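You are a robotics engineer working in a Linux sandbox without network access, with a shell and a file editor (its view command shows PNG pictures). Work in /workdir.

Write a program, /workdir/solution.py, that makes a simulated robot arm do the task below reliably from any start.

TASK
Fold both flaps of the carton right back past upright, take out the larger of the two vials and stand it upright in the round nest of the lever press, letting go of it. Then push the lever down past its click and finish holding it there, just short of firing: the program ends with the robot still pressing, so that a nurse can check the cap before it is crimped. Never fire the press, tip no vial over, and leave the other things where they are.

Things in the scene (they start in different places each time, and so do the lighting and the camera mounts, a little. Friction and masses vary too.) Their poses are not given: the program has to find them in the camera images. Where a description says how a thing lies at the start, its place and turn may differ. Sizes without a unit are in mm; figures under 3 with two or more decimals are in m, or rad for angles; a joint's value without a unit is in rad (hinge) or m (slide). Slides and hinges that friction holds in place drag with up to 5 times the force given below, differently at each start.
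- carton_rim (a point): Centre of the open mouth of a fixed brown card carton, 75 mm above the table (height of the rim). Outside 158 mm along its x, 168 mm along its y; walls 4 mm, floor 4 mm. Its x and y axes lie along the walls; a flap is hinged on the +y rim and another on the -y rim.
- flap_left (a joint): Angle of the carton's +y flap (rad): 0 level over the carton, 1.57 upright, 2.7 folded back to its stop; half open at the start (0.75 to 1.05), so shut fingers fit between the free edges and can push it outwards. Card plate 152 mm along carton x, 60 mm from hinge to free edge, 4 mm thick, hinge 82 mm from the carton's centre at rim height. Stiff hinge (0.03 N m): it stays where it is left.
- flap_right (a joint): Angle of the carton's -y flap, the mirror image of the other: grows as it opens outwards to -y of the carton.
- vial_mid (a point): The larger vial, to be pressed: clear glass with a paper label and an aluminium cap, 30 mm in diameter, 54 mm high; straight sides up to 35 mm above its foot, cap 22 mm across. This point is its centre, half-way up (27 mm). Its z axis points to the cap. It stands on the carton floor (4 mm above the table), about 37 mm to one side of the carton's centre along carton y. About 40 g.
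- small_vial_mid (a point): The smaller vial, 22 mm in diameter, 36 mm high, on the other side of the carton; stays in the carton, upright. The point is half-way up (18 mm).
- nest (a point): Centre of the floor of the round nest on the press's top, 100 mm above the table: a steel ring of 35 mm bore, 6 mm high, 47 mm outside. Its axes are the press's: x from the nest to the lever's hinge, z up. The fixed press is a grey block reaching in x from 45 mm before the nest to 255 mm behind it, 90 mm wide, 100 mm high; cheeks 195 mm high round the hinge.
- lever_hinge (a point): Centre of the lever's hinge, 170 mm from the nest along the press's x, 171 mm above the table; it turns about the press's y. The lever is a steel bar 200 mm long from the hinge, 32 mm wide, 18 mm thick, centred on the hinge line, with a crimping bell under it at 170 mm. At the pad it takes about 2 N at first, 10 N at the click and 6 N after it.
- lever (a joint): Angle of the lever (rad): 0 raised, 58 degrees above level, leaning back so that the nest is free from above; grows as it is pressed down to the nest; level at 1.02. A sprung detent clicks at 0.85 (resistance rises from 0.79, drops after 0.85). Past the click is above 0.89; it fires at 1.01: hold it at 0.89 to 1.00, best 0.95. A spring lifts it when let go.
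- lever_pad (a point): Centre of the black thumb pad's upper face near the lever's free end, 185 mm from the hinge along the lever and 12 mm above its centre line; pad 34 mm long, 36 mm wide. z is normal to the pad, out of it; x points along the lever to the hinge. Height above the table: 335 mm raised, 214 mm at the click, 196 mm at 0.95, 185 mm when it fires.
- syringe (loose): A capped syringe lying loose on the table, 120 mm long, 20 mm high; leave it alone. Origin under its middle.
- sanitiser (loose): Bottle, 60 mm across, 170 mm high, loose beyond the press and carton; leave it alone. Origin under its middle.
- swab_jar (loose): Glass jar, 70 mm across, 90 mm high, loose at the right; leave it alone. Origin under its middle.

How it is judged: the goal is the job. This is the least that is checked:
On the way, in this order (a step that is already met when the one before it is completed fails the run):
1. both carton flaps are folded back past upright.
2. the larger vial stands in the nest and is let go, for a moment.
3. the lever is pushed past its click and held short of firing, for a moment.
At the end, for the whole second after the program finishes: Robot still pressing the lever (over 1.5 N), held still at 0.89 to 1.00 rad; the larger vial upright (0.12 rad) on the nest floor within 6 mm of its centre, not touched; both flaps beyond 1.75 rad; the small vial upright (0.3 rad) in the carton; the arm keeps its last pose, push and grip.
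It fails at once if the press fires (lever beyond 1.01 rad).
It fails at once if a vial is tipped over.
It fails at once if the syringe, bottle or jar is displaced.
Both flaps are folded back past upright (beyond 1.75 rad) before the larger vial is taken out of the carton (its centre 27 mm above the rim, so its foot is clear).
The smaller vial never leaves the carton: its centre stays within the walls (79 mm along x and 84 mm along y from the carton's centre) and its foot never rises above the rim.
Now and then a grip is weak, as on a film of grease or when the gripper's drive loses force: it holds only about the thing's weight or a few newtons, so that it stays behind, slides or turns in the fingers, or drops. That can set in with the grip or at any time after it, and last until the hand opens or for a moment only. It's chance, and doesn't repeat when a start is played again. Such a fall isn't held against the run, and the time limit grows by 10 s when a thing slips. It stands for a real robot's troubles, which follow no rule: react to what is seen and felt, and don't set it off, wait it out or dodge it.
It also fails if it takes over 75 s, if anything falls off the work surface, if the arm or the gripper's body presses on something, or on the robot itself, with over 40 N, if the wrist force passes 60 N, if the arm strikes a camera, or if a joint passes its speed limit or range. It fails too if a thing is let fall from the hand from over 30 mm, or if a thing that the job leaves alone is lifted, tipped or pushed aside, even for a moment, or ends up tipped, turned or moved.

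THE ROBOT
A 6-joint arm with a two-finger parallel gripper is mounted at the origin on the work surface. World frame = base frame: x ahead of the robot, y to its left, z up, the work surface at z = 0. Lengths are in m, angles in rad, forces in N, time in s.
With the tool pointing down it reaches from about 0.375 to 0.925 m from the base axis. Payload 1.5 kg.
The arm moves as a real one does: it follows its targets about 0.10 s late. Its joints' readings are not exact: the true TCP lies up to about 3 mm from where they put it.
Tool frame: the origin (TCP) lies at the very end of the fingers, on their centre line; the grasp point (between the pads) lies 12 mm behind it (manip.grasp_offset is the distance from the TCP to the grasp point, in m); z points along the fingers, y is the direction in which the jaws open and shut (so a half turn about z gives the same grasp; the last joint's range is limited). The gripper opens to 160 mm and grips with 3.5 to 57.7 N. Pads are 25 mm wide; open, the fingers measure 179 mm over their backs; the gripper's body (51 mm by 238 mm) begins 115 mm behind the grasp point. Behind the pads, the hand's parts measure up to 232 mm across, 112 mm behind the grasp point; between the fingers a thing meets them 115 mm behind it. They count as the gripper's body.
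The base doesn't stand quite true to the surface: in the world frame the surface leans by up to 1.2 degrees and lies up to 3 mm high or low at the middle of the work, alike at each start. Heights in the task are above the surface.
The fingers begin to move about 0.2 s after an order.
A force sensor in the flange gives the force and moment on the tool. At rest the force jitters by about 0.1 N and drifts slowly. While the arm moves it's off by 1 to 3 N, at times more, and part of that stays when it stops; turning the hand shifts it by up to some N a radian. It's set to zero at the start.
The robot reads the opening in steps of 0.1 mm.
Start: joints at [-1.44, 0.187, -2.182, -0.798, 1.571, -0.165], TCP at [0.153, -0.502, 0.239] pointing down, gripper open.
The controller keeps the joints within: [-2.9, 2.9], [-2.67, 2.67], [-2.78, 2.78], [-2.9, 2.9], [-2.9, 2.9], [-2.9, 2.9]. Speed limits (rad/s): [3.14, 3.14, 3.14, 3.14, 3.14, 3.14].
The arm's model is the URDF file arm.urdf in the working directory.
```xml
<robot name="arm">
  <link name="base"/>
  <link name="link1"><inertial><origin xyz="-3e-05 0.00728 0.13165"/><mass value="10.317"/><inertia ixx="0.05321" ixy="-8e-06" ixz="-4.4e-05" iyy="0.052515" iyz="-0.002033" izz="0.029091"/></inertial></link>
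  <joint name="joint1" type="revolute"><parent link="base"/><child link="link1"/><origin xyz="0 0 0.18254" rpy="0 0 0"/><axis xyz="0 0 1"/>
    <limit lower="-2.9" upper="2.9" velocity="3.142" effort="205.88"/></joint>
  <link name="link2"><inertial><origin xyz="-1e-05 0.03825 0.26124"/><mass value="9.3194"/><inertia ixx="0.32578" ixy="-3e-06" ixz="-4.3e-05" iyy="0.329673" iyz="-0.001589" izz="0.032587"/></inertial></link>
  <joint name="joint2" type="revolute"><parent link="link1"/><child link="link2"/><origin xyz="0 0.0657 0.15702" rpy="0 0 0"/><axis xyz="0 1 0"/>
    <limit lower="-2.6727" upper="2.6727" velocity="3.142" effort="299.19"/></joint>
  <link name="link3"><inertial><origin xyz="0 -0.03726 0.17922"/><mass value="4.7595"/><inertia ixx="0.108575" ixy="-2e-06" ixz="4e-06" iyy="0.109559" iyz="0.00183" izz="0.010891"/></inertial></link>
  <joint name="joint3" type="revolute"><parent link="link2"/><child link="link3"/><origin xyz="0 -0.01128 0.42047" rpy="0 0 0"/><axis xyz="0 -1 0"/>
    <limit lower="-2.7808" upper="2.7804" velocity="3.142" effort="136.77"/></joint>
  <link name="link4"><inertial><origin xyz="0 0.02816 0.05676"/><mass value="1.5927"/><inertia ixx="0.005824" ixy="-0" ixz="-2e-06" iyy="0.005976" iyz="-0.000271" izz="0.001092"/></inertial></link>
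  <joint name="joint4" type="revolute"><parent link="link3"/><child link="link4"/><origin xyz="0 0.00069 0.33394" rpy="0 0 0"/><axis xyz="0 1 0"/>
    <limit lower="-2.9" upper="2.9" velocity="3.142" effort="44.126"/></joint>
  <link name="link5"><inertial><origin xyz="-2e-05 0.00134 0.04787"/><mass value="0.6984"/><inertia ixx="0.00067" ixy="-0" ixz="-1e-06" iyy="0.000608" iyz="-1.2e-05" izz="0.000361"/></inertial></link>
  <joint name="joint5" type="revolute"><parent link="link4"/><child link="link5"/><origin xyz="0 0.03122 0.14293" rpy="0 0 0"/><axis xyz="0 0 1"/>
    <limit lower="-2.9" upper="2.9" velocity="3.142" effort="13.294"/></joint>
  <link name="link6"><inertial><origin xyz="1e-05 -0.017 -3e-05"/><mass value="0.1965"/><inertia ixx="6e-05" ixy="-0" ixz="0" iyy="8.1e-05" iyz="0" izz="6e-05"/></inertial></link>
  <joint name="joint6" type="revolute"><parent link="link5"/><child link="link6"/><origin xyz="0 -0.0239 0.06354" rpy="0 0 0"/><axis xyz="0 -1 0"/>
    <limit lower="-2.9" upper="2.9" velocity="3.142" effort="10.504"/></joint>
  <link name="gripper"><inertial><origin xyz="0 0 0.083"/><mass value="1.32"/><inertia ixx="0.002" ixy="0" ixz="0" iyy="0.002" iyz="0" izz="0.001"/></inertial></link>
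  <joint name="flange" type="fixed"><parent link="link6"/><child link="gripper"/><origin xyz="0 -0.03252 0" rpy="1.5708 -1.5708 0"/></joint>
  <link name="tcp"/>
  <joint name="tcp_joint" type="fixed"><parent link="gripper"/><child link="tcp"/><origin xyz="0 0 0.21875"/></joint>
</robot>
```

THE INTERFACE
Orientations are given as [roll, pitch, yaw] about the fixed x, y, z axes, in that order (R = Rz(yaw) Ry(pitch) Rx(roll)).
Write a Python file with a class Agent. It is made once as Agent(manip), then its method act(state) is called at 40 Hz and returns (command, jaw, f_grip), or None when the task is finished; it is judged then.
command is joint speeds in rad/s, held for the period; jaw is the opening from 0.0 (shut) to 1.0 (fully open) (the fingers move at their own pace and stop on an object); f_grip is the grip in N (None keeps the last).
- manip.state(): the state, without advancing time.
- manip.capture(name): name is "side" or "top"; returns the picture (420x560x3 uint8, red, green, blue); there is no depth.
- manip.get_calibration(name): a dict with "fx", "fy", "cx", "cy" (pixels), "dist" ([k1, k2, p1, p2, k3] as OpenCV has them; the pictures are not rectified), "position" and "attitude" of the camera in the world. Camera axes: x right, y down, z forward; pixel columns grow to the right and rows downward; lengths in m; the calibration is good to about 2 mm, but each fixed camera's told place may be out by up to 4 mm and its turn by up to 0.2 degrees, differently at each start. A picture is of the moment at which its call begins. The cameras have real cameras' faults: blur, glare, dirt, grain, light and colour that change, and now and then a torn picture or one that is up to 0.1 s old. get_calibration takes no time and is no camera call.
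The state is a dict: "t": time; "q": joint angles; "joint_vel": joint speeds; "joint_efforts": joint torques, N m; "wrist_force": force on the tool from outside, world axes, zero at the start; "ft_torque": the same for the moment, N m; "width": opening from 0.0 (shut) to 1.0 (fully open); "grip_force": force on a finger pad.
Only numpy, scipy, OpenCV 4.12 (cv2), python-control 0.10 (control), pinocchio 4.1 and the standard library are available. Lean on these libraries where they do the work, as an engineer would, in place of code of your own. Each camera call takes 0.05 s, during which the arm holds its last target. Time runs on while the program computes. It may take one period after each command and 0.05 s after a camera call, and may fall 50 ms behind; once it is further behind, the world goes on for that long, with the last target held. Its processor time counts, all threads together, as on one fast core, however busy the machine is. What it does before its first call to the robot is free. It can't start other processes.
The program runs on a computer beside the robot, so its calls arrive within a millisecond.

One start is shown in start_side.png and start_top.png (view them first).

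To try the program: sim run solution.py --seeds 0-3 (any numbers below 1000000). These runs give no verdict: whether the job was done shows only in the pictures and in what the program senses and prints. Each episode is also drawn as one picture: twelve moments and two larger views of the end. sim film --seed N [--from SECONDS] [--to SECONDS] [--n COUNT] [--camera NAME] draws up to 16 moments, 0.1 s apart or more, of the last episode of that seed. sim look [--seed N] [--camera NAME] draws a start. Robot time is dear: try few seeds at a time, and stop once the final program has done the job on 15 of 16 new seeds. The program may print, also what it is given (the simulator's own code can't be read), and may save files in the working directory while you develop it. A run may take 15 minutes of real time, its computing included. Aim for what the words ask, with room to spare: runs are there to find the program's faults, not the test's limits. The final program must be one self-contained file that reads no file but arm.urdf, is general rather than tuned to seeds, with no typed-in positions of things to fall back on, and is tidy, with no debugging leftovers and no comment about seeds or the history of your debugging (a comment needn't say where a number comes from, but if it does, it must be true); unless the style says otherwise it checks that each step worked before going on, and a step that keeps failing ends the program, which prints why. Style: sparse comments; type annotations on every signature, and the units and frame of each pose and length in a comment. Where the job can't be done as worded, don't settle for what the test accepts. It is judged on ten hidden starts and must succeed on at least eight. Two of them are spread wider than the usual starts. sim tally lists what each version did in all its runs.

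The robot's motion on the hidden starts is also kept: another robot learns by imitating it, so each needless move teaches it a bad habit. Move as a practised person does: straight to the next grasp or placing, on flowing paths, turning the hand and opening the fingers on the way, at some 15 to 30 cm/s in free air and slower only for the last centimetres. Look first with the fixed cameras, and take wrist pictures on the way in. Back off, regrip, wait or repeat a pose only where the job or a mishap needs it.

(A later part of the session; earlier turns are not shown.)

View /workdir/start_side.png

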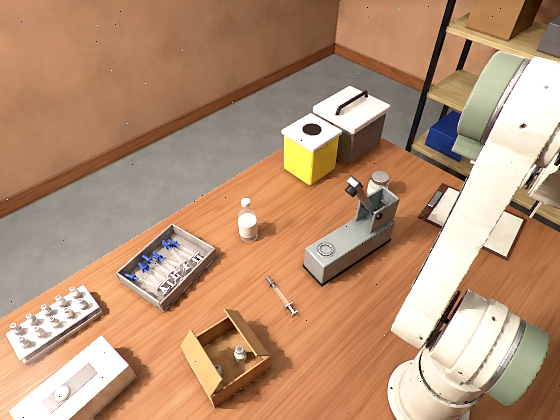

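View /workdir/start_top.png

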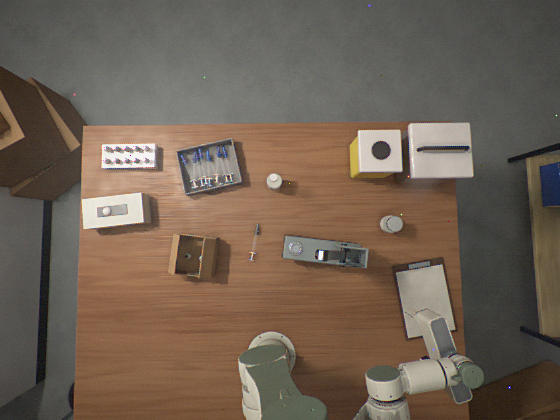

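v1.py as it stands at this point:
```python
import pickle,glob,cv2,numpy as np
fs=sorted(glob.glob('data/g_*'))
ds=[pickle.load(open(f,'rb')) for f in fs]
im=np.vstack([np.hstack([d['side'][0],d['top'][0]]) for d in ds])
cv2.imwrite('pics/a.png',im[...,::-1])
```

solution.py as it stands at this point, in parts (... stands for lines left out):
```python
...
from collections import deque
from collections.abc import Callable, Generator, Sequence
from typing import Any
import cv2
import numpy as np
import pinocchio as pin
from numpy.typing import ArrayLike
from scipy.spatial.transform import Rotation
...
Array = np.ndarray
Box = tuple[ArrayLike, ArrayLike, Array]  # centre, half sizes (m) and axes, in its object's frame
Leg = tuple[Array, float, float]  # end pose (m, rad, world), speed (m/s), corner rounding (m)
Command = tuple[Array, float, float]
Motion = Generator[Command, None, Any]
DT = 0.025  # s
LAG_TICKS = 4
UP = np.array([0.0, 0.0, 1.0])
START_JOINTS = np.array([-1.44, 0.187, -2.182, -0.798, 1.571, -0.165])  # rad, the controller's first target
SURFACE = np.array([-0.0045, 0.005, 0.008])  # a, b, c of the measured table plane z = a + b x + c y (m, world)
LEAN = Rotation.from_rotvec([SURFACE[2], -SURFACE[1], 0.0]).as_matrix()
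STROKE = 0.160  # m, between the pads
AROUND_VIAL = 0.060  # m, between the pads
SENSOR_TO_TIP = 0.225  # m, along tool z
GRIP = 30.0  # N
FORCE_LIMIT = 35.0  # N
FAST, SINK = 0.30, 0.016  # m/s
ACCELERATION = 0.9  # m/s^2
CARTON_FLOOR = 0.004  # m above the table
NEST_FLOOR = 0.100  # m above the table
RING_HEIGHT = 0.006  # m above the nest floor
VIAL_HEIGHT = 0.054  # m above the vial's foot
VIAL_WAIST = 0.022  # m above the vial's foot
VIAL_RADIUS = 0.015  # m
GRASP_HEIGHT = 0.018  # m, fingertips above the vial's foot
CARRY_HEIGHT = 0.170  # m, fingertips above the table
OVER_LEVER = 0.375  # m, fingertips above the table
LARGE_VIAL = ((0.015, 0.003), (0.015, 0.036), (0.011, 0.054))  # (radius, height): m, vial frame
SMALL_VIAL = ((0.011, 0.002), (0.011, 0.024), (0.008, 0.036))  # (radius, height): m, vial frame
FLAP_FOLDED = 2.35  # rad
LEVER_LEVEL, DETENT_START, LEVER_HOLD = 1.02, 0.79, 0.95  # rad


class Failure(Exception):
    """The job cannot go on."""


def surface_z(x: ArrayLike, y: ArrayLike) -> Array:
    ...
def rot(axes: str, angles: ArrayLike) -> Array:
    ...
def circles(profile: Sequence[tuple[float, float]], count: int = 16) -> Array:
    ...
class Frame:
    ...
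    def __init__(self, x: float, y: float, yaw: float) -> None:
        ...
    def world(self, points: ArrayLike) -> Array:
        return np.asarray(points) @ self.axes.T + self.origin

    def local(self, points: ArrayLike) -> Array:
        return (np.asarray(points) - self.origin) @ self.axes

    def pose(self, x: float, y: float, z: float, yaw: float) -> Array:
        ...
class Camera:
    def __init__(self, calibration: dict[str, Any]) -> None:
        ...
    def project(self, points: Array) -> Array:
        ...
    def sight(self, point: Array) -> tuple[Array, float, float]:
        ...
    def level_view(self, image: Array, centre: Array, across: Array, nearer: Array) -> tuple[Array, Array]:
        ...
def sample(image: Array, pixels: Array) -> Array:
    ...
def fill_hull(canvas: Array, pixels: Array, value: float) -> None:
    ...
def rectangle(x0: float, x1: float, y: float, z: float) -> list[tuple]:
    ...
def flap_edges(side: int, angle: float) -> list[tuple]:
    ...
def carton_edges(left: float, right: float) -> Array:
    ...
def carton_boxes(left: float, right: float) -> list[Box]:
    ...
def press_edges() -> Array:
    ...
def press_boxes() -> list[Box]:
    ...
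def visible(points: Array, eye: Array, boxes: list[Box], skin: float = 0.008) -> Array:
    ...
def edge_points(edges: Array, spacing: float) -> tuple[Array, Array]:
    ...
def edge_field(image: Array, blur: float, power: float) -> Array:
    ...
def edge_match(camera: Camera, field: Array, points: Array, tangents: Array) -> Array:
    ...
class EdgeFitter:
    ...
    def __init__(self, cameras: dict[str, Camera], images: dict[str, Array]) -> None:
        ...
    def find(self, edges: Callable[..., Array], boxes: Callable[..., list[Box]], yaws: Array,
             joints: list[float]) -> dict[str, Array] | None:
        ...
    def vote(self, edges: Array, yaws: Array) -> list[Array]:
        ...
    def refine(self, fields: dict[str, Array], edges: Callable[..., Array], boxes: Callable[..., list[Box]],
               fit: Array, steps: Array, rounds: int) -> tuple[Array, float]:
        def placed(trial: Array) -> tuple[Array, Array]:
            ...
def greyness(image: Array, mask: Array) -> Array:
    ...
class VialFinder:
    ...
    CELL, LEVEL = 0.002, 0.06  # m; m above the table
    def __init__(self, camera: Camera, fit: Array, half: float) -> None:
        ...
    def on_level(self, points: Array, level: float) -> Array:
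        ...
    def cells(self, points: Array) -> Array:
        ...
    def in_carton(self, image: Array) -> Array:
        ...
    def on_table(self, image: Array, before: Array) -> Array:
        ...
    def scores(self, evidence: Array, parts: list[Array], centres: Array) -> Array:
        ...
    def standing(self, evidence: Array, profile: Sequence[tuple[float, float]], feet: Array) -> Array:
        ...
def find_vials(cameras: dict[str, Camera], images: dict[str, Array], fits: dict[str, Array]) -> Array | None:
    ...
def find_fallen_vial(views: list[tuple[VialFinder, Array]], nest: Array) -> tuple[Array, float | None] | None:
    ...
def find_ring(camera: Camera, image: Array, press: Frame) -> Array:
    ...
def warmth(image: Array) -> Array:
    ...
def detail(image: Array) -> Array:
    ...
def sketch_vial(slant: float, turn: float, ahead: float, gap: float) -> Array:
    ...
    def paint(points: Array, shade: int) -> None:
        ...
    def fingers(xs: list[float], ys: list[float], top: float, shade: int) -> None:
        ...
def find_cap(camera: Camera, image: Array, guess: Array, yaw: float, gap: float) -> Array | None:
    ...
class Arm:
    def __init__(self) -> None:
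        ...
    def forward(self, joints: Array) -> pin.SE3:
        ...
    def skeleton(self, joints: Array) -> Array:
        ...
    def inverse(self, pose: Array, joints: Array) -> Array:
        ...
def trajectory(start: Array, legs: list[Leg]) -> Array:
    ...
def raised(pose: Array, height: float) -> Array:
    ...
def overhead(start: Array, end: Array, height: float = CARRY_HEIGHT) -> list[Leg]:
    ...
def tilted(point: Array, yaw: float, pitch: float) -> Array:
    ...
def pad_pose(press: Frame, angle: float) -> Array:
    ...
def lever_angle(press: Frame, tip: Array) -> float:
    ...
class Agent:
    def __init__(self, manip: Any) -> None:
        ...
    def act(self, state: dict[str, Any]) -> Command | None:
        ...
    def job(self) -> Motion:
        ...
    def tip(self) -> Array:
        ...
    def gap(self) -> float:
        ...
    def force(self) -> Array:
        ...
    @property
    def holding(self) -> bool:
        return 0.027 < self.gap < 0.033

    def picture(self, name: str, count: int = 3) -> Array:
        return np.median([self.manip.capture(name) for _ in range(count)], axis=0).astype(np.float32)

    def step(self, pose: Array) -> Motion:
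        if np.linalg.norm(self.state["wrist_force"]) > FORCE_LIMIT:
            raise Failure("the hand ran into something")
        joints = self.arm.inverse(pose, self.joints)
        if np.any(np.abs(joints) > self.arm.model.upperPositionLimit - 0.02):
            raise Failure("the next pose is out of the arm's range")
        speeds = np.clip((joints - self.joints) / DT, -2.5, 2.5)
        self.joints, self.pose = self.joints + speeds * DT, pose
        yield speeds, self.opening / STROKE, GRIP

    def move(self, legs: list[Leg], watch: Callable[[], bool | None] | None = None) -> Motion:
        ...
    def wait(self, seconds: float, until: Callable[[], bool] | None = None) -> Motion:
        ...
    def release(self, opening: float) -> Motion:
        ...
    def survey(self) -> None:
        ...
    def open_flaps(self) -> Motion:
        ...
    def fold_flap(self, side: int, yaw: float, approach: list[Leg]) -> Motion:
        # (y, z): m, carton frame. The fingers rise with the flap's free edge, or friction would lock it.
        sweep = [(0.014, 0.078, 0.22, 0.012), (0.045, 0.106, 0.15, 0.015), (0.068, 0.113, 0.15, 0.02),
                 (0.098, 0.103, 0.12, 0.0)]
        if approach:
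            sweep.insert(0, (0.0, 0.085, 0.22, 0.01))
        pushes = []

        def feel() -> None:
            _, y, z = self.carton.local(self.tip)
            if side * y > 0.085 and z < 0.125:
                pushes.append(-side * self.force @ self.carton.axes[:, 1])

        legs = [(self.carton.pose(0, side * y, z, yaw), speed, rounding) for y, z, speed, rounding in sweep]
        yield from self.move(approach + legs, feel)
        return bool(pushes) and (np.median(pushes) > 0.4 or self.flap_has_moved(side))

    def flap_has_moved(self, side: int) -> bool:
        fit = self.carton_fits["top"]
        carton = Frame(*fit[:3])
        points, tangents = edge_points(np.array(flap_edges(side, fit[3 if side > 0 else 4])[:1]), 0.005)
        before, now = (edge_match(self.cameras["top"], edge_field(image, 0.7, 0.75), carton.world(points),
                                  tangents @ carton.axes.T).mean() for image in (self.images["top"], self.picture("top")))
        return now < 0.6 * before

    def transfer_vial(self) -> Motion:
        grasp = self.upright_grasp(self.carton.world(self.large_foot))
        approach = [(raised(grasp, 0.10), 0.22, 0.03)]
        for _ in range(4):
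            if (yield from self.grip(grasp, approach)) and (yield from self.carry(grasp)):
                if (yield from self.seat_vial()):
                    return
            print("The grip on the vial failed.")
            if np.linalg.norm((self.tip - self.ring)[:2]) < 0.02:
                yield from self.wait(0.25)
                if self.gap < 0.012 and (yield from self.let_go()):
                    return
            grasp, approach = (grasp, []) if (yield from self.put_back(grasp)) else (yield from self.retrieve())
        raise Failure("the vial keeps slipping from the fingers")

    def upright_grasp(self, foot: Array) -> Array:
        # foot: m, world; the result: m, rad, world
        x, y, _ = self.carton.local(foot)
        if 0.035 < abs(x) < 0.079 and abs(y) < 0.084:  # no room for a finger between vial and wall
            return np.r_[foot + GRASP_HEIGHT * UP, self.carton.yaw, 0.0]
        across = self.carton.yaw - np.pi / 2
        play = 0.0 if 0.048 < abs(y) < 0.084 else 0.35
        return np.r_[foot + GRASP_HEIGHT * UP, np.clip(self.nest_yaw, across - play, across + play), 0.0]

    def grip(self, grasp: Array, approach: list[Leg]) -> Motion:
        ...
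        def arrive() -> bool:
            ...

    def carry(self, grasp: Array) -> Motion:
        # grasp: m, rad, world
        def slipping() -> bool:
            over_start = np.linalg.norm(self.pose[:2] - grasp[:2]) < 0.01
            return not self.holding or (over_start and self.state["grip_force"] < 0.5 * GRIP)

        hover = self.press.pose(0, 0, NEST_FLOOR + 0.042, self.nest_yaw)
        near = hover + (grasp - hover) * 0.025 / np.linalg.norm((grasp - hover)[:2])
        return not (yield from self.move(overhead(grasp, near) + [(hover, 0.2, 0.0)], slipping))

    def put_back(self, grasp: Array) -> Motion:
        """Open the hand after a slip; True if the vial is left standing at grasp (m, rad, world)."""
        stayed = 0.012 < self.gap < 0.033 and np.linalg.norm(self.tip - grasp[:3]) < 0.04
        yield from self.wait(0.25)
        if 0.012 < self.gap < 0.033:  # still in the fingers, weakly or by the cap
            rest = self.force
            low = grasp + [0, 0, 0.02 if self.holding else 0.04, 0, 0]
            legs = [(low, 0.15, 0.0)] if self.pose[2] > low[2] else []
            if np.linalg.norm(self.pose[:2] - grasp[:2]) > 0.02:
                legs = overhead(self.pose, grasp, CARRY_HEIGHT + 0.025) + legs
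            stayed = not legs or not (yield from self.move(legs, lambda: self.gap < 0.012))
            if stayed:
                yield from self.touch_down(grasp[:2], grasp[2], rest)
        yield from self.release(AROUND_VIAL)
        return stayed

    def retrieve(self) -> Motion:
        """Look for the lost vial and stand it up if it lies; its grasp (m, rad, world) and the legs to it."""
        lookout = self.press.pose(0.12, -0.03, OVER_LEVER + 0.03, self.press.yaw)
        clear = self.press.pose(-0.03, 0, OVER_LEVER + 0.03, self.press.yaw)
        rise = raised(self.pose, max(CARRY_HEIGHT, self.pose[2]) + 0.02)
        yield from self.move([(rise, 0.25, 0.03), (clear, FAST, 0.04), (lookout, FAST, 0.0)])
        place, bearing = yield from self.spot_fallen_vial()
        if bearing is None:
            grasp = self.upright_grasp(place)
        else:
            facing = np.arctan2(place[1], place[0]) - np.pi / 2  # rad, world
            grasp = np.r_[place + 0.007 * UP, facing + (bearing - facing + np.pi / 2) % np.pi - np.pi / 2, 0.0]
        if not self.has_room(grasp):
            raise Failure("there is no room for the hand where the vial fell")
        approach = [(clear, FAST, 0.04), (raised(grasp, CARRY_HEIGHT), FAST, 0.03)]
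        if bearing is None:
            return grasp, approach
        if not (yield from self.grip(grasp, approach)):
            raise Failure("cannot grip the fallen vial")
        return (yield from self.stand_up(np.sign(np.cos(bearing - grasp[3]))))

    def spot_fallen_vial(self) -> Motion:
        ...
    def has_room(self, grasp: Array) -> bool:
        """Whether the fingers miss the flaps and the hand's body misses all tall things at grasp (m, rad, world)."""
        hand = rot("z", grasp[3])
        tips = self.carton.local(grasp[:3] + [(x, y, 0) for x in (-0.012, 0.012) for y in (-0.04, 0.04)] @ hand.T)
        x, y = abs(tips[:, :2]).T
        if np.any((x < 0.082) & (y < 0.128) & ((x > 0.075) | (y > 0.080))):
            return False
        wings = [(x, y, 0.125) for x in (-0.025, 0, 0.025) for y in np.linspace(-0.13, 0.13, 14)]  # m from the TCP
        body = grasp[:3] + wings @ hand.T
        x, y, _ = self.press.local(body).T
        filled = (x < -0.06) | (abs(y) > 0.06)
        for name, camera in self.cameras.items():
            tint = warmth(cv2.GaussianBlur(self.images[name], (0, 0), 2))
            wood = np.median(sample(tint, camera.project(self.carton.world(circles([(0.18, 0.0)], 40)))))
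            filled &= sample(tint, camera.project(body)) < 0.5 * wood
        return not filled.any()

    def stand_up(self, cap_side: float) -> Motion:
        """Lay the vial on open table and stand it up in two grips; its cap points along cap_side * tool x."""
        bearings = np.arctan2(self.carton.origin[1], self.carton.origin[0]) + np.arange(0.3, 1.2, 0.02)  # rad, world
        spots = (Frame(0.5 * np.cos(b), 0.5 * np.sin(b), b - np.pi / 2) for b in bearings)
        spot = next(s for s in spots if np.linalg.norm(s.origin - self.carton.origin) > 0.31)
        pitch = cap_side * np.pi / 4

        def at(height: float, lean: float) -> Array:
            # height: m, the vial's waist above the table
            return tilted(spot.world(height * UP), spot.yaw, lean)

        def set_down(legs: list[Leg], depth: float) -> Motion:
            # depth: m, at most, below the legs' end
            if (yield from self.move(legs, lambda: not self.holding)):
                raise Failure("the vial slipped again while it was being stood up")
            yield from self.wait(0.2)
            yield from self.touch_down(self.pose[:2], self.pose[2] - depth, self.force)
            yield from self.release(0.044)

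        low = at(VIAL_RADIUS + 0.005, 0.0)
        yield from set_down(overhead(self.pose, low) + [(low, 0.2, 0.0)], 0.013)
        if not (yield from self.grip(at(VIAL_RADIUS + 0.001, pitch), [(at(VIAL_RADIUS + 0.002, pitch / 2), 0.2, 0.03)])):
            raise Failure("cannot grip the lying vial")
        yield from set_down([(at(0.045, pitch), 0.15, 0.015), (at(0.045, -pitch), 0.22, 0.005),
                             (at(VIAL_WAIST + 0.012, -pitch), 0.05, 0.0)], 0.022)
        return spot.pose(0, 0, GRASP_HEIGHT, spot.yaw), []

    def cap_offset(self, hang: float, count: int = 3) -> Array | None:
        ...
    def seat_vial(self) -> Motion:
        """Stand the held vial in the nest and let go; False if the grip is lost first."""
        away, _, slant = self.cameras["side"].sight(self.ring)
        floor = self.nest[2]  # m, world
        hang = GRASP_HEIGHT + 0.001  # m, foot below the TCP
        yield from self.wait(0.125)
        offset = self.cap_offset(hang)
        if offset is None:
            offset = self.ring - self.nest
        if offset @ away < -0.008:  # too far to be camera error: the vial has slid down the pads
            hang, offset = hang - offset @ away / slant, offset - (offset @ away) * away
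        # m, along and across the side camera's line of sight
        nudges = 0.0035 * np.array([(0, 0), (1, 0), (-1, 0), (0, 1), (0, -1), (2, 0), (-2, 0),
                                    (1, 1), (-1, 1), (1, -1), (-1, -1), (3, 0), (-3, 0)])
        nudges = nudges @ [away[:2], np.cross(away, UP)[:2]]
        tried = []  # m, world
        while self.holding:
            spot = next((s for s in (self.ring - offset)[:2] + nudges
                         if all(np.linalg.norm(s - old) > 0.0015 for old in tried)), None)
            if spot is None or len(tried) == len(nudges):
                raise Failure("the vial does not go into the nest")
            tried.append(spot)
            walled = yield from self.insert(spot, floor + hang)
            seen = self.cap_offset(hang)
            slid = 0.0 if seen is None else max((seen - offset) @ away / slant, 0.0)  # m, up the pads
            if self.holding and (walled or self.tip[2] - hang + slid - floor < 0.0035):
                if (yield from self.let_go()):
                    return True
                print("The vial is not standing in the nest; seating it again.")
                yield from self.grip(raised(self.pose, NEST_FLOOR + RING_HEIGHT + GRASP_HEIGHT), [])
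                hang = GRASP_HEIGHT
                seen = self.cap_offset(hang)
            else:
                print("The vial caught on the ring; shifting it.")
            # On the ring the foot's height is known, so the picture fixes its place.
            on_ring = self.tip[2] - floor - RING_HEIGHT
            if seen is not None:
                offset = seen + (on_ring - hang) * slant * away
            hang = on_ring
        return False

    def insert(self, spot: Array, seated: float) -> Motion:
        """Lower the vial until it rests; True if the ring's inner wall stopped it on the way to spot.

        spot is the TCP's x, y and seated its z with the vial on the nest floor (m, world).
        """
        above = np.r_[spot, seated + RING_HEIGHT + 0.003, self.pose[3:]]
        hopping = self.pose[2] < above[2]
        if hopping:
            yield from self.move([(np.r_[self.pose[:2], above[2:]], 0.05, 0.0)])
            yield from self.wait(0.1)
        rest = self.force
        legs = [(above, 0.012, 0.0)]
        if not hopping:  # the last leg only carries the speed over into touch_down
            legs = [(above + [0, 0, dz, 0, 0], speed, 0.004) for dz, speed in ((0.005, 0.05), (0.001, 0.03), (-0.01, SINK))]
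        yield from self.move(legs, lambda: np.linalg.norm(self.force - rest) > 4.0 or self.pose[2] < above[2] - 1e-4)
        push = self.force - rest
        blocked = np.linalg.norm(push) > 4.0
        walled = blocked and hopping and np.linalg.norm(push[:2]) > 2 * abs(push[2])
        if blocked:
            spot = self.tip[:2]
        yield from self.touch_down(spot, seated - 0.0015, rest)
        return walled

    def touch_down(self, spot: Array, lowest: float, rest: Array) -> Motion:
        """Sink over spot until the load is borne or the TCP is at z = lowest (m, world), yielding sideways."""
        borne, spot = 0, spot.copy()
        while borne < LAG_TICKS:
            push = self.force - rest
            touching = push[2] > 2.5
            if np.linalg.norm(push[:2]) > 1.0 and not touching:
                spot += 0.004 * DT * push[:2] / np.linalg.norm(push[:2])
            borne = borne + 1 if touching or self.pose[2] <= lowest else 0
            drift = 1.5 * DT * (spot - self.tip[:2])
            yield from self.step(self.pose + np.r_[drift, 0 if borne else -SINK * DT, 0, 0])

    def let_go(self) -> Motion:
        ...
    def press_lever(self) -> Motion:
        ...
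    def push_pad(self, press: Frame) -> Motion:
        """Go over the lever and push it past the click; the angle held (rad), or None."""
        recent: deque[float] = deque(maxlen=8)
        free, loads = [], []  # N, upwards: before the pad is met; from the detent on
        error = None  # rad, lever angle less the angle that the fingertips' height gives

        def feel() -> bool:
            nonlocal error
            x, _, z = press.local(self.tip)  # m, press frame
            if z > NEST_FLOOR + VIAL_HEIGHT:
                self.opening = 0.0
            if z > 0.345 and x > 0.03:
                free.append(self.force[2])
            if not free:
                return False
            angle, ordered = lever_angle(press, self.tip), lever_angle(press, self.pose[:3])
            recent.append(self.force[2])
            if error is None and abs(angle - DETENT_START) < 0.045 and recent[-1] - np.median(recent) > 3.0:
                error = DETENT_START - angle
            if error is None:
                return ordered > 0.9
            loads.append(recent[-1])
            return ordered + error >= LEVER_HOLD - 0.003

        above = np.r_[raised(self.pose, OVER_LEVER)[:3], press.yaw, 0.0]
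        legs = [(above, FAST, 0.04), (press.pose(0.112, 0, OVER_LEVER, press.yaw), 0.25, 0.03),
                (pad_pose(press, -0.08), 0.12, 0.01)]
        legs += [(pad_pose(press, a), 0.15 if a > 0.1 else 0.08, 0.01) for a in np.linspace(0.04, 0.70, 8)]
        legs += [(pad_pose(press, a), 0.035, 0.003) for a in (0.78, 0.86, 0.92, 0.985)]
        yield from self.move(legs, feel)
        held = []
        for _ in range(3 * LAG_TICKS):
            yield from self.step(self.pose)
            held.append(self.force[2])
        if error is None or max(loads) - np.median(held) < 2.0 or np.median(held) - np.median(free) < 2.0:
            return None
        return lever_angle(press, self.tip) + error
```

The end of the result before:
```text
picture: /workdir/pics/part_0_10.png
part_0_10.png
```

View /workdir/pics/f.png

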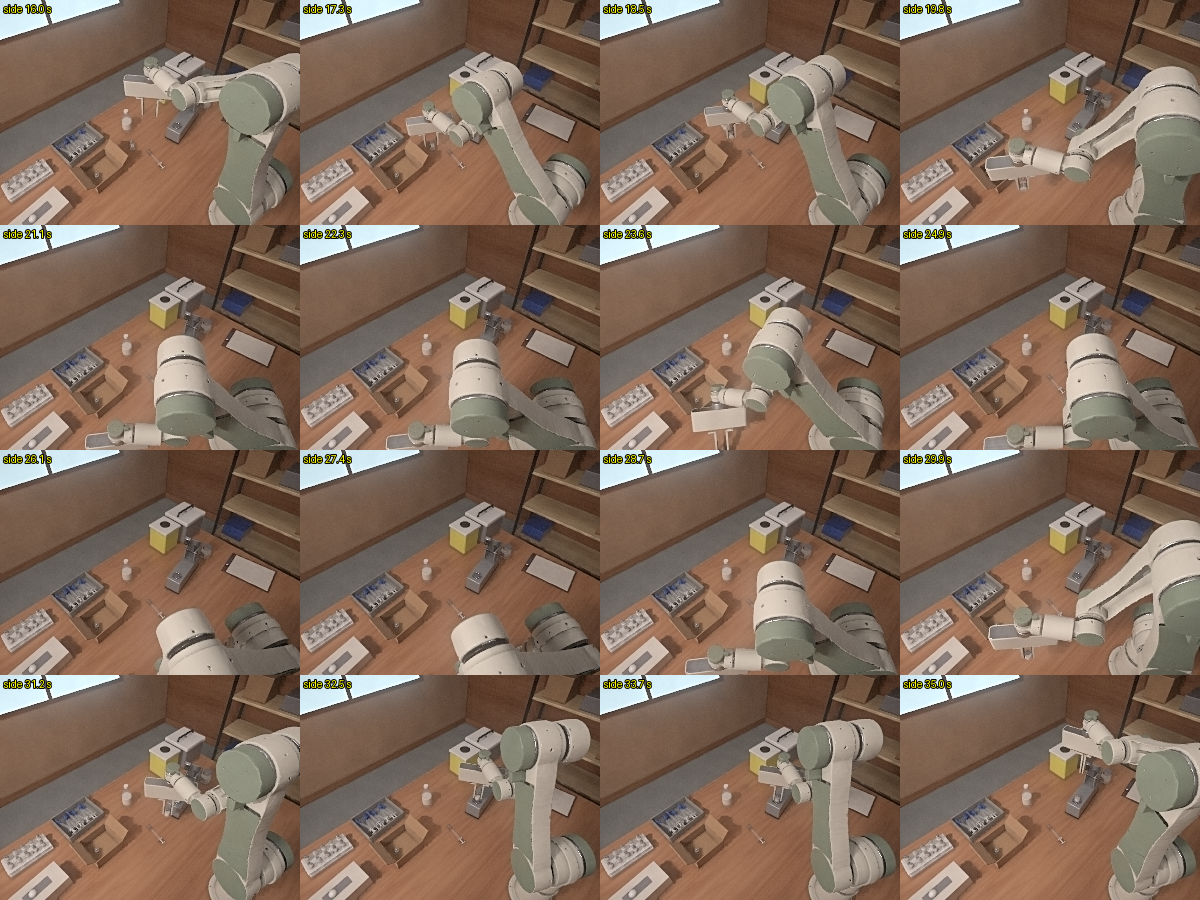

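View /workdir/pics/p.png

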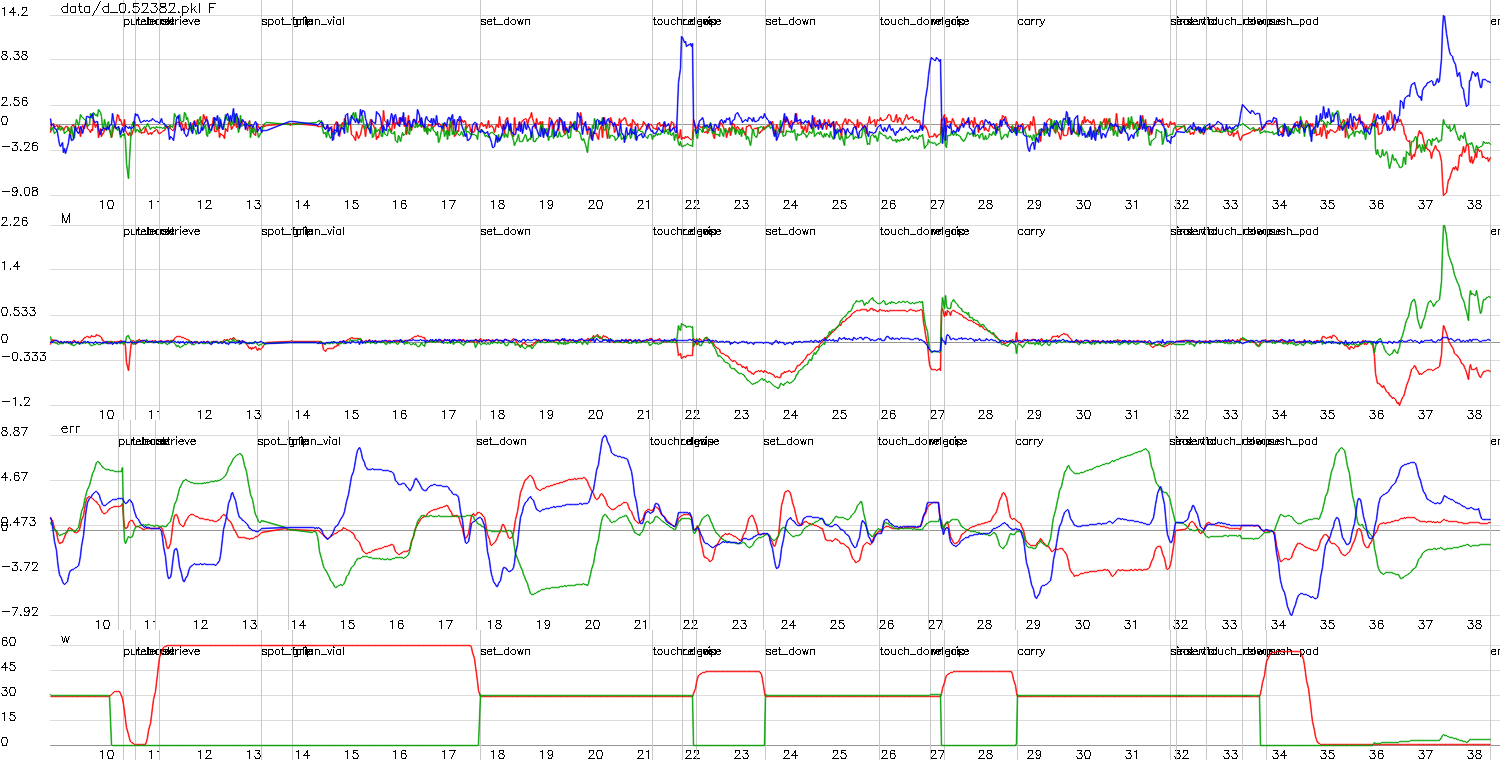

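```bash
cd /workdir; python3 - <<'E'
exec(open('ed.py').read())
rep('''        if offset @ away < -0.008:  # too far to be camera error: the vial has slid down the pads
''','''        hang_known = offset @ away > -0.009  # beyond that the vial has probably slid down the pads
        if not hang_known:
''')
rep("(walled or self.tip[2] - hang + slid - floor < 0.0035)","(walled or (hang_known and self.tip[2] - hang + slid - floor < 0.0038))")
rep("            hang = on_ring\n","            hang, hang_known = on_ring, True\n")
between("        above = np.r_[spot, seated","    def touch_down",'''        above = np.r_[spot, seated + RING_HEIGHT + 0.003, self.pose[3:]]
        if self.pose[2] > above[2] + 0.006:
            rest, walled = self.force, False
            # The last leg only carries the speed over into touch_down.
            legs = [(above + [0, 0, dz, 0, 0], v, 0.004) for dz, v in ((0.005, 0.05), (0.001, 0.03), (-0.01, SINK))]
            yield from self.move(legs, lambda: self.pose[2] < above[2] or self.force[2] - rest[2] > 4.0)
        else:
            yield from self.move([(np.r_[self.pose[:2], above[2:]], 0.05, 0.0)])
            yield from self.wait(0.1)
            rest = self.force

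            def blocked() -> bool:
                return np.linalg.norm((self.force - rest)[:2]) > 2.5

            yield from self.move([(above, 0.012, 0.0)], blocked)
            yield from self.wait(0.15, blocked)
            walled = blocked()
        lowest = min(seated - 0.0015, self.nest[2] + GRASP_HEIGHT - 0.0005)  # m, world
        yield from self.touch_down(self.tip[:2] if walled else spot, lowest, rest)
        return walled

''')
save()
E
cat > clear.py <<'E'
from solution import *
rng=np.random.default_rng(0)
class Fake(Agent):
    def __init__(s,c,p):
        s.arm=ARM; s.joints=START_JOINTS; T=ARM.forward(s.joints); s.pose=np.r_[T.translation,np.arctan2(T.rotation[1,0],T.rotation[0,0]),0]
        s.carton,s.press=c,p; e=p.origin-[.02,.51,0]; s.nest_yaw=np.clip(np.arctan2(e[1],e[0]),p.yaw-.48,p.yaw+.48); s.P=[]
    def move(s,legs,w=None):
        t=trajectory(s.pose,legs); s.P.append(t); s.pose=t[-1]; return False; yield
    def fold_flap(s,*a):
        yield from super().fold_flap(*a); return True
ARM=Arm(); c,sn=np.cos(1.02),np.sin(1.02)
lev=np.array([[.17-l*c+h*sn,y,.171+l*sn+h*c] for l in np.linspace(0,.202,15) for y in(-.018,.018) for h in(-.022 if .15<l<.19 else -.009,.012)])
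R=[]
while len(R)<250:
    C=Frame(rng.uniform(.39,.68),rng.uniform(.06,.40),rng.uniform(-.6,.45)); P=Frame(rng.uniform(.39,.69),rng.uniform(-.27,-.01),rng.uniform(-2.05,-1.1))
    if P.local(C.origin)[0]>-.19: continue
    a=Fake(C,P); list(a.open_flaps()); g=a.upright_grasp(C.world([0,rng.choice([-.04,.04]),.004])); list(a.move([(raised(g,.1),.22,.03),(g,.16,0)])); list(a.carry(g))
    list(a.move([(raised(a.pose,.118),.05,0)])); list(a.move([(P.pose(0,0,OVER_LEVER,P.yaw),.3,.04),(P.pose(.112,0,OVER_LEVER,P.yaw),.25,.03),(pad_pose(P,-.08),.12,0)]))
    r=[]; q=a.joints; Q=[]
    for t in a.P:
        m=9
        for p in t[::2]:
            q=ARM.inverse(p,q); Q.append(q); L=(P.world(lev)-p[:3])@rot('z',p[3])
            for ce,h in(((0,0,.06),(.0125,.028,.06)),((0,0,.165),(.0255,.119,.042))): m=min(m,np.linalg.norm((abs(L-ce)-h).clip(0),axis=1).min())
        r.append(m*1e3)
    R.append(np.r_[r,np.abs(Q).max(0),np.abs(np.diff(Q,axis=0)).max()/.05])
R=np.array(R); print(R.min(0)[:6].round(),R.max(0)[6:].round(2))
E
python3 clear.py
mk(){ cat solution.py devtail.py > x.py; cat >> x.py; }
F='grep -v -e drawn -e run$ -e data/'
mk <<'E'
_Dev=Agent
class Agent(_Dev):
    n=0
    def insert(s,spot,z):
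        s.n+=1; return (yield from super().insert(spot+(s.n==1)*np.array([.004,.005]),z))
E
echo RING; sim run x.py --seeds 12 | $F
mk <<'E'
_Dev=Agent
class Agent(_Dev):
    def upright_grasp(s,f): return super().upright_grasp(f+.011*UP)
E
echo SLID; sim run x.py --seeds 9 | $F
mk <<'E'
_Dev=Agent
class Agent(_Dev):
    done=False
    def act(s,st):
        r=super().act(st)
        if r and s.log[-1]['tag']=='carry' and not s.done:
            if s.carton.local(s.pose[:3])[2]>.03: s.done=True
            return r[0],.0325/.16,r[2]
        return r
E
echo STAY; sim run x.py --seeds 13 | $F
sed 's/WHEN/s.carton.local(s.tip)[2]>.04/' droptail.py | mk; echo INCARTON; sim run x.py --seeds 14 | $F
```

```text
[ 28.  87. 166.  14.  14.  13.] [1.44 1.06 2.81 2.08 1.57 2.72 1.72]
RING
seed 12: ran (23.2 s, 0.4 s of it while the program computed)
  peaks (forces smoothed over 0.04 s; joint_speed as a share of its limit): {'wrist_N': 13.45, 'joint_speed': 0.31}
  printed:
    t 11.8 hang 19.0 foot 24.0 gap 29.3 off ([2.6, -5.2], 'to ring', [0.2, -3.4]) [ 0.2  0.1 -0. ]
    t 12.8 hang 19.0 foot 6.4 gap 29.3 off ([2.6, -5.4], 'to ring', [0.0, -7.1]) [0.1 0.  6.2]
    The vial caught on the ring; shifting it.
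    t 14.8 hang 19.4 foot 5.8 gap 29.3 off ([2.6, -5.6], 'to ring', [5.3, -0.9]) [ 0.4 -0.1  6.8]
    The vial caught on the ring; shifting it.
    t 16.9 hang 19.2 foot 0.3 gap 29.3 off ([3.4, -5.4], 'to ring', [-0.8, -0.6]) [0.  0.2 7.4]
    t 17.3 hang 17.7 foot -0.0 gap 54.0 off ([5.4, -5.6], 'to ring', [-0.8, 0.1]) [ 0.1  0.1 -0.6]
    Holding the lever past its click at about 0.94 rad.
SLID
seed 9: ran (20.92 s, 0.4 s of it while the program computed)
  peaks (forces smoothed over 0.04 s; joint_speed as a share of its limit): {'wrist_N': 18.12, 'joint_speed': 0.32}
  printed:
    t 10.4 hang 19.0 foot 24.0 gap 28.5 off ([-12.6, -5.4], 'to ring', [-6.7, -5.7]) [-0.1  0.  -1.7]
    t 12.9 hang 34.6 foot -4.6 gap 28.5 off ([0.8, -5.6], 'to ring', [2.3, -0.9]) [-0.4  0.1  5.6]
    The vial caught on the ring; shifting it.
    t 14.6 hang 23.9 foot 6.8 gap 28.5 off ([-5.6, -5.8], 'to ring', [3.1, -0.9]) [-10.3   3.5  14.6]
    t 15.0 hang 29.7 foot 0.1 gap 53.9 off ([-10.1, -5.3], 'to ring', [-1.6, 0.4]) [-0.1 -0.2  0.4]
    Holding the lever past its click at about 0.94 rad.
STAY
seed 13: ran (21.22 s, 0.42 s of it while the program computed)
  peaks (forces smoothed over 0.04 s; joint_speed as a share of its limit): {'wrist_N': 15.08, 'joint_speed': 0.32}
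  printed:
    The grip on the vial failed.
    t 13.5 hang 19.0 foot 24.2 gap 29.3 off ([2.4, -0.2], 'to ring', [4.7, -1.5]) [-0.1  0.1 -0.1]
    t 14.9 hang 19.0 foot -1.6 gap 29.3 off ([3.4, 0.0], 'to ring', [1.2, 0.1]) [-0.3  0.1  1.2]
    t 15.3 hang 17.2 foot 0.0 gap 54.0 off ([1.6, -0.4], 'to ring', [-0.9, -0.2]) [-0.1  0.1  0.6]
    Holding the lever past its click at about 0.94 rad.
INCARTON
seed 14: ran (14.49 s, 0.74 s of it while the program computed)
  peaks (forces smoothed over 0.04 s; joint_speed as a share of its limit): {'wrist_N': 4.92, 'joint_speed': 0.33}
  printed:
    drop 8.5083 [0.0021022  0.03711343 0.04305798]
    The grip on the vial failed.
    fallen 12.6417 (array([0.63059322, 0.13729611, 0.00375152]), None)
    Stopped: there is no room for the hand where the vial fell.
```

```bash
cd /workdir; sed -i 's/^        r.append(m\*1e3)/        r.append(m*1e3)\n        qq=np.array(Q[-len(t[::2]):])[:,2]\n        if qq.min()<-2.74: p=t[::2][qq.argmin()]; print(len(r),p.round(3),np.hypot(*p[:2]).round(3),qq.min().round(3))/' clear.py; python3 clear.py
python3 - <<'E'
from solution import *
import pickle
np.set_printoptions(precision=2,suppress=True,linewidth=200)
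d=pickle.load(open('data/d_0.51858.pkl','rb')); C=Frame(*d['fits']['top'][:3]); print(d['feet'],C.local([0.6306,0.1373,0]))
g=np.array([.6306,.1373,.022]); body=g+[(x, y, 0.125) for x in (-0.025, 0, 0.025) for y in np.linspace(-0.13, 0.13, 14)]@rot('z',C.yaw-1.57+.35).T; T=[]
for n,_,im in d['pics'][:2]:
    cam=Camera(d['cal'][n]); tint=warmth(cv2.GaussianBlur(im.astype(np.float32),(0,0),2)); w=np.median(sample(tint,cam.project(C.world(circles([(.18,0)],40))))); print(n,w); print((sample(tint,cam.project(body))/w).reshape(3,-1))
    im=im.copy()
    for u in cam.project(body).astype(int): im[u[1],u[0]]=(0,255,0)
    T.append(im)
cv2.imwrite('pics/a.png',np.hstack(T)[...,::-1])
E
```

View /workdir/pics/a.png

```text
1 [ 0.364  0.03   0.101 -1.917  0.   ] 0.365 -2.805
2 [ 0.364  0.03   0.101 -1.917  0.   ] 0.365 -2.805
1 [ 0.37   0.09   0.101 -1.82   0.   ] 0.381 -2.753
2 [ 0.37   0.09   0.101 -1.82   0.   ] 0.381 -2.753
1 [ 0.365  0.021  0.101 -1.862  0.   ] 0.366 -2.802
2 [ 0.365  0.021  0.1   -1.862  0.   ] 0.366 -2.802
1 [ 0.359  0.044  0.101 -1.952  0.   ] 0.362 -2.815
2 [ 0.359  0.044  0.101 -1.952  0.   ] 0.362 -2.815
[ 28.  87. 166.  14.  14.  13.] [1.44 1.06 2.81 2.08 1.57 2.72 1.72]
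(array([0.  , 0.04, 0.  ]), array([ 0.01, -0.04,  0.  ])) [0.   0.04 0.  ]
side 0.7298597
[[1.36 0.96 1.   0.79 0.93 0.93 0.87 0.86 0.87 0.83 0.29 0.22 0.24 0.22]
 [1.19 0.95 1.01 0.32 0.92 1.23 1.36 1.25 0.96 0.91 0.61 0.47 0.44 0.41]
 [0.98 0.91 0.93 0.9  1.07 1.36 1.42 1.19 1.   1.02 1.06 1.05 1.08 1.07]]
top 0.43071842
[[ 0.98  0.73  0.48  0.67  0.77  0.86  0.91  0.85  0.81  0.86  0.75  0.34  0.2   0.13]
 [ 0.76  0.58  0.47  0.54  0.52  0.23  0.31  0.83  0.85  0.84  0.79  0.23 -0.03  0.1 ]
 [ 0.66  0.53  0.4   0.63  0.64  0.37  0.3   0.54  0.51  0.66  0.52  0.24  0.17  0.05]]
```

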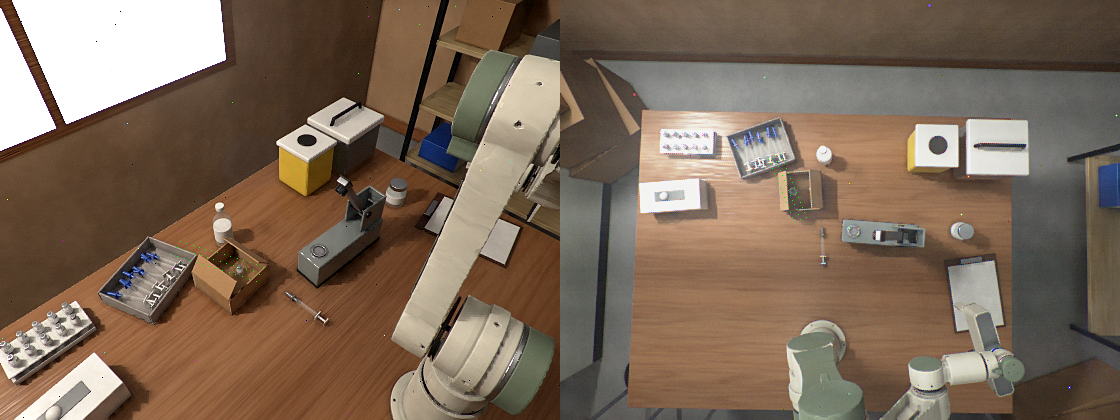

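```bash
cd /workdir; python3 - <<'E'
exec(open('ed.py').read())
rep('''        filled = (x < -0.06) | (abs(y) > 0.06)
''','''        off_press = (x < -0.06) | (abs(y) > 0.06)
        filled = off_press & (np.linalg.norm(self.carton.local(body)[:, :2], axis=1) > 0.165)
''')
rep("else 0.35\n","else 0.4  # rad\n")
rep("        across = self.carton.yaw - np.pi / 2\n","        across = self.carton.yaw - np.pi / 2  # rad, world\n")
rep("[(0, 0), (1, 0), (-1, 0), (0, 1), (0, -1), (2, 0), (-2, 0),","[(0, 0), (-1, 0), (1, 0), (0, 1), (0, -1), (-2, 0), (2, 0),")
rep("        legs = [(self.carton.pose(0, side * y, z, yaw), speed",'''        nearest = min(np.hypot(*self.carton.world([0, y, 0])[:2]) for y in (-0.1, 0.1))  # m from the base axis
        x = np.clip(0.39 - nearest, 0, 0.04)  # m, carton frame
        legs = [(self.carton.pose(x, side * y, z, yaw), speed''')
rep("# (y, z): m, carton frame. The fingers rise with the flap's free edge, or friction would lock it.","# Rows: y, z (m, carton frame), speed (m/s), rounding (m).\n        # The fingers rise with the flap's free edge, or friction would lock it.")
rep("upperPositionLimit - 0.02","upperPositionLimit - 0.01")
rep("            _, y, z = self.carton.local(self.tip)\n","            _, y, z = self.carton.local(self.tip)  # m, carton frame\n")
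rep("        x, y, _ = self.carton.local(foot)\n","        x, y, _ = self.carton.local(foot)  # m, carton frame\n")
rep("        x, y = abs(tips[:, :2]).T\n","        x, y = abs(tips[:, :2]).T  # m, carton frame\n")
rep("        x, y, _ = self.press.local(body).T\n","        x, y, _ = self.press.local(body).T  # m, press frame\n")
rep("        body = grasp[:3] + wings @ hand.T\n","        body = grasp[:3] + wings @ hand.T  # m, world\n")
rep("        return np.asarray(points) @ self.axes.T","        # m, this frame -> m, world\n        return np.asarray(points) @ self.axes.T")
rep("        return (np.asarray(points) - self.origin)","        # m, world -> m, this frame\n        return (np.asarray(points) - self.origin)")
rep("    def step(self, pose: Array) -> Motion:\n","    def step(self, pose: Array) -> Motion:\n        # pose: m, rad, world\n")
rep("NEST_FLOOR + 0.042, self.nest_yaw)\n","NEST_FLOOR + 0.042, self.nest_yaw)  # m, rad, world\n")
rep("np.linalg.norm((grasp - hover)[:2])\n","np.linalg.norm((grasp - hover)[:2])  # m, rad, world\n")
rep("self.carton.world(self.large_foot))\n","self.carton.world(self.large_foot))  # m, rad, world\n")
rep("else 0.04, 0, 0]\n","else 0.04, 0, 0]  # m, rad, world\n")
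rep("        lookout = self.press","        # lookout, clear, rise: m, rad, world\n        lookout = self.press")
rep("RING_HEIGHT + 0.003, self.pose[3:]]\n","RING_HEIGHT + 0.003, self.pose[3:]]  # m, rad, world\n")
rep("[:3], press.yaw, 0.0]\n","[:3], press.yaw, 0.0]  # m, rad, world\n")
rep("at(VIAL_RADIUS + 0.005, 0.0)\n","at(VIAL_RADIUS + 0.005, 0.0)  # m, rad, world\n")
rep("        if not (yield from self.grip(at(VIAL_RADIUS + 0.001, pitch), [(at(VIAL_RADIUS + 0.002, pitch / 2), 0.2, 0.03)])):","        swing = [(at(VIAL_RADIUS + 0.002, pitch / 2), 0.2, 0.03)]\n        if not (yield from self.grip(at(VIAL_RADIUS + 0.001, pitch), swing)):")
between("        before, now = (edge_match","        return now < 0.6",'''        points, tangents = carton.world(points), tangents @ carton.axes.T  # m, world
        before, now = (edge_match(self.cameras["top"], edge_field(image, 0.7, 0.75), points, tangents).mean()
                       for image in (self.images["top"], self.picture("top")))
''')
rep("LEVER_HOLD - 0.003","LEVER_HOLD")
save()
from solution import *
import pickle,glob
for f in sorted(glob.glob('data/d_*')):
    d=pickle.load(open(f,'rb')); P=Frame(*d['press']); L=[l for l in d['log'] if l['tag']=='push_pad']
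    if not L: continue
    p=np.array([P.local(l['p']) for l in L]); F=np.array([l['wrist_force'][2] for l in L]); a=np.array([lever_angle(P,l['p']) for l in L]); k=p[:,2].argmax()
    J=np.array([F[i]-np.median(F[max(i-7,0):i+1]) for i in range(len(F))]); w=(np.arange(len(F))>k)&(abs(a-.79)<.045); i=np.flatnonzero(w&(J>3))[0]
    print(f[9:14],'onset %.3f jump %.1f noise %.1f held-free %.1f peak-held %.1f end %.3f'%(a[i],J[w].max(),J[:i-1][w[:i-1]].max(),np.median(F[-12:])-np.median(F[(p[:,2]>.345)&(p[:,0]>.03)]),F.max()-np.median(F[-12:]),a[-1]))
E
awk 'length>120' solution.py; cat solution.py devtail.py > x.py; sed 's/WHEN/s.carton.local(s.tip)[2]>.04/' droptail.py >> x.py; sim run x.py --seeds 14 | head -12
cat solution.py devtail.py > dev.py; sim run dev.py --seeds 15-19 | grep -v -e drawn
```

```text
48543 onset 0.790 jump 8.2 noise 1.2 held-free 5.3 peak-held 7.3 end 0.944
48818 onset 0.792 jump 6.7 noise 0.7 held-free 5.5 peak-held 5.4 end 0.948
48883 onset 0.787 jump 8.0 noise 1.2 held-free 5.6 peak-held 6.8 end 0.937
49522 onset 0.789 jump 7.2 noise 0.9 held-free 5.2 peak-held 6.4 end 0.940
49625 onset 0.793 jump 7.9 noise 0.7 held-free 5.6 peak-held 7.8 end 0.946
49707 onset 0.793 jump 7.3 noise 0.6 held-free 6.5 peak-held 7.9 end 0.944
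49786 onset 0.792 jump 6.8 noise 1.7 held-free 5.3 peak-held 6.3 end 0.948
50776 onset 0.786 jump 8.0 noise 0.9 held-free 5.2 peak-held 7.0 end 0.934
51113 onset 0.792 jump 7.0 noise 0.6 held-free 5.0 peak-held 6.6 end 0.946
51912 onset 0.790 jump 7.9 noise 0.6 held-free 5.8 peak-held 7.7 end 0.943
52147 onset 0.786 jump 8.1 noise 0.9 held-free 4.9 peak-held 7.9 end 0.935
52382 onset 0.792 jump 8.4 noise 0.4 held-free 5.5 peak-held 8.5 end 0.943
52512 onset 0.794 jump 6.5 noise 1.0 held-free 5.2 peak-held 6.9 end 0.946
seed 14: ran (26.39 s, 0.77 s of it while the program computed)
  peaks (forces smoothed over 0.04 s; joint_speed as a share of its limit): {'wrist_N': 14.28, 'joint_speed': 0.36}
  printed:
    drop 8.5 [0.00211269 0.03711909 0.04306789]
    The grip on the vial failed.
    fallen 12.6583 (array([0.63059192, 0.13731338, 0.00375165]), None)
    t 18.7 hang 19.0 foot 24.8 gap 29.3 off ([6.6, -1.4], 'to ring', [3.6, 0.4]) [-0.1  0.1 -0.2]
    t 20.0 hang 19.0 foot 0.9 gap 29.3 off ([6.4, -1.4], 'to ring', [1.3, -0.8]) [-4.2  1.5 10.8]
    t 20.4 hang 18.6 foot -0.2 gap 54.0 off ([8.4, -2.2], 'to ring', [1.9, -0.8]) [-0.  -0.  -0.2]
    Holding the lever past its click at about 0.94 rad.
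    data/d_0.51858.pkl
seed 14 drawn, picture: /workdir/pics/film_49_14.png
seed 15: ran (18.47 s, 0.44 s of it while the program computed)
  peaks (forces smoothed over 0.04 s; joint_speed as a share of its limit): {'wrist_N': 13.88, 'joint_speed': 0.34}
  printed:
    t 10.7 hang 19.0 foot 23.7 gap 29.3 off ([-1.0, 1.8], 'to ring', [-0.2, 1.8]) [ 0.1  0.1 -0.2]
    t 12.1 hang 19.0 foot 0.1 gap 29.3 off ([-0.4, 1.6], 'to ring', [2.2, -0.9]) [-1.2  0.5  7.9]
    t 12.5 hang 17.3 foot 0.0 gap 54.0 off ([0.8, 1.6], 'to ring', [1.7, -0.1]) [ 0.1 -0.   1.1]
    Holding the lever past its click at about 0.95 rad.
    data/d_0.49347.pkl
seed 16: ran (19.8 s, 0.45 s of it while the program computed)
  peaks (forces smoothed over 0.04 s; joint_speed as a share of its limit): {'wrist_N': 17.24, 'joint_speed': 0.3}
  printed:
    t 12.1 hang 19.0 foot 23.6 gap 29.3 off ([2.4, -3.6], 'to ring', [0.6, 1.2]) [-0.1  0.2 -0.1]
    t 13.4 hang 19.0 foot 0.3 gap 29.3 off ([1.6, -3.6], 'to ring', [0.9, -0.8]) [-1.4  1.2  8.9]
    t 13.8 hang 17.3 foot 0.0 gap 54.0 off ([3.6, -4.4], 'to ring', [1.0, -0.7]) [ 0.  -0.  -0.3]
    Holding the lever past its click at about 0.94 rad.
    data/d_0.49952.pkl
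seed 17: ran (19.11 s, 0.41 s of it while the program computed)
  peaks (forces smoothed over 0.04 s; joint_speed as a share of its limit): {'wrist_N': 15.16, 'joint_speed': 0.29}
  printed:
    t 11.4 hang 19.0 foot 23.8 gap 29.3 off ([9.8, -1.6], 'to ring', [4.1, 0.8]) [ 0.1  0.3 -0.5]
    t 12.8 hang 19.0 foot 0.2 gap 29.3 off ([9.8, -1.8], 'to ring', [1.4, -0.9]) [-0.5  0.2  6.4]
    t 13.2 hang 17.4 foot 0.1 gap 54.0 off ([11.4, -2.4], 'to ring', [1.4, -0.7]) [0.1 0.1 0.7]
    Holding the lever past its click at about 0.94 rad.
    data/d_0.52627.pkl
seed 18: ran (19.28 s, 0.41 s of it while the program computed)
  peaks (forces smoothed over 0.04 s; joint_speed as a share of its limit): {'wrist_N': 15.29, 'joint_speed': 0.4}
  printed:
    t 11.6 hang 19.0 foot 24.5 gap 29.3 off ([-0.6, -4.2], 'to ring', [2.4, -2.9]) [-0.1  0.2  0.2]
    t 13.0 hang 19.0 foot 0.6 gap 29.3 off ([-0.6, -4.4], 'to ring', [1.8, -1.0]) [-2.4  1.3 10.7]
    t 13.4 hang 18.2 foot -0.1 gap 54.0 off ([1.4, -4.6], 'to ring', [2.1, -0.2]) [-0.1 -0.   0.3]
    Holding the lever past its click at about 0.94 rad.
    data/d_0.50725.pkl
seed 19: ran (19.29 s, 0.42 s of it while the program computed)
  peaks (forces smoothed over 0.04 s; joint_speed as a share of its limit): {'wrist_N': 17.85, 'joint_speed': 0.32}
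  printed:
    t 11.6 hang 19.0 foot 24.5 gap 29.3 off ([6.8, -5.4], 'to ring', [2.6, -5.0]) [-0.   0.1 -1. ]
    t 12.9 hang 19.0 foot 0.7 gap 29.3 off ([7.6, -5.4], 'to ring', [1.6, -0.4]) [-10.2   3.4  14.7]
    t 13.3 hang 17.8 foot 0.2 gap 54.0 off ([7.4, -6.1], 'to ring', [0.8, -0.7]) [-0.  -0.  -0.6]
    Holding the lever past its click at about 0.94 rad.
    data/d_0.51971.pkl
5 run
```

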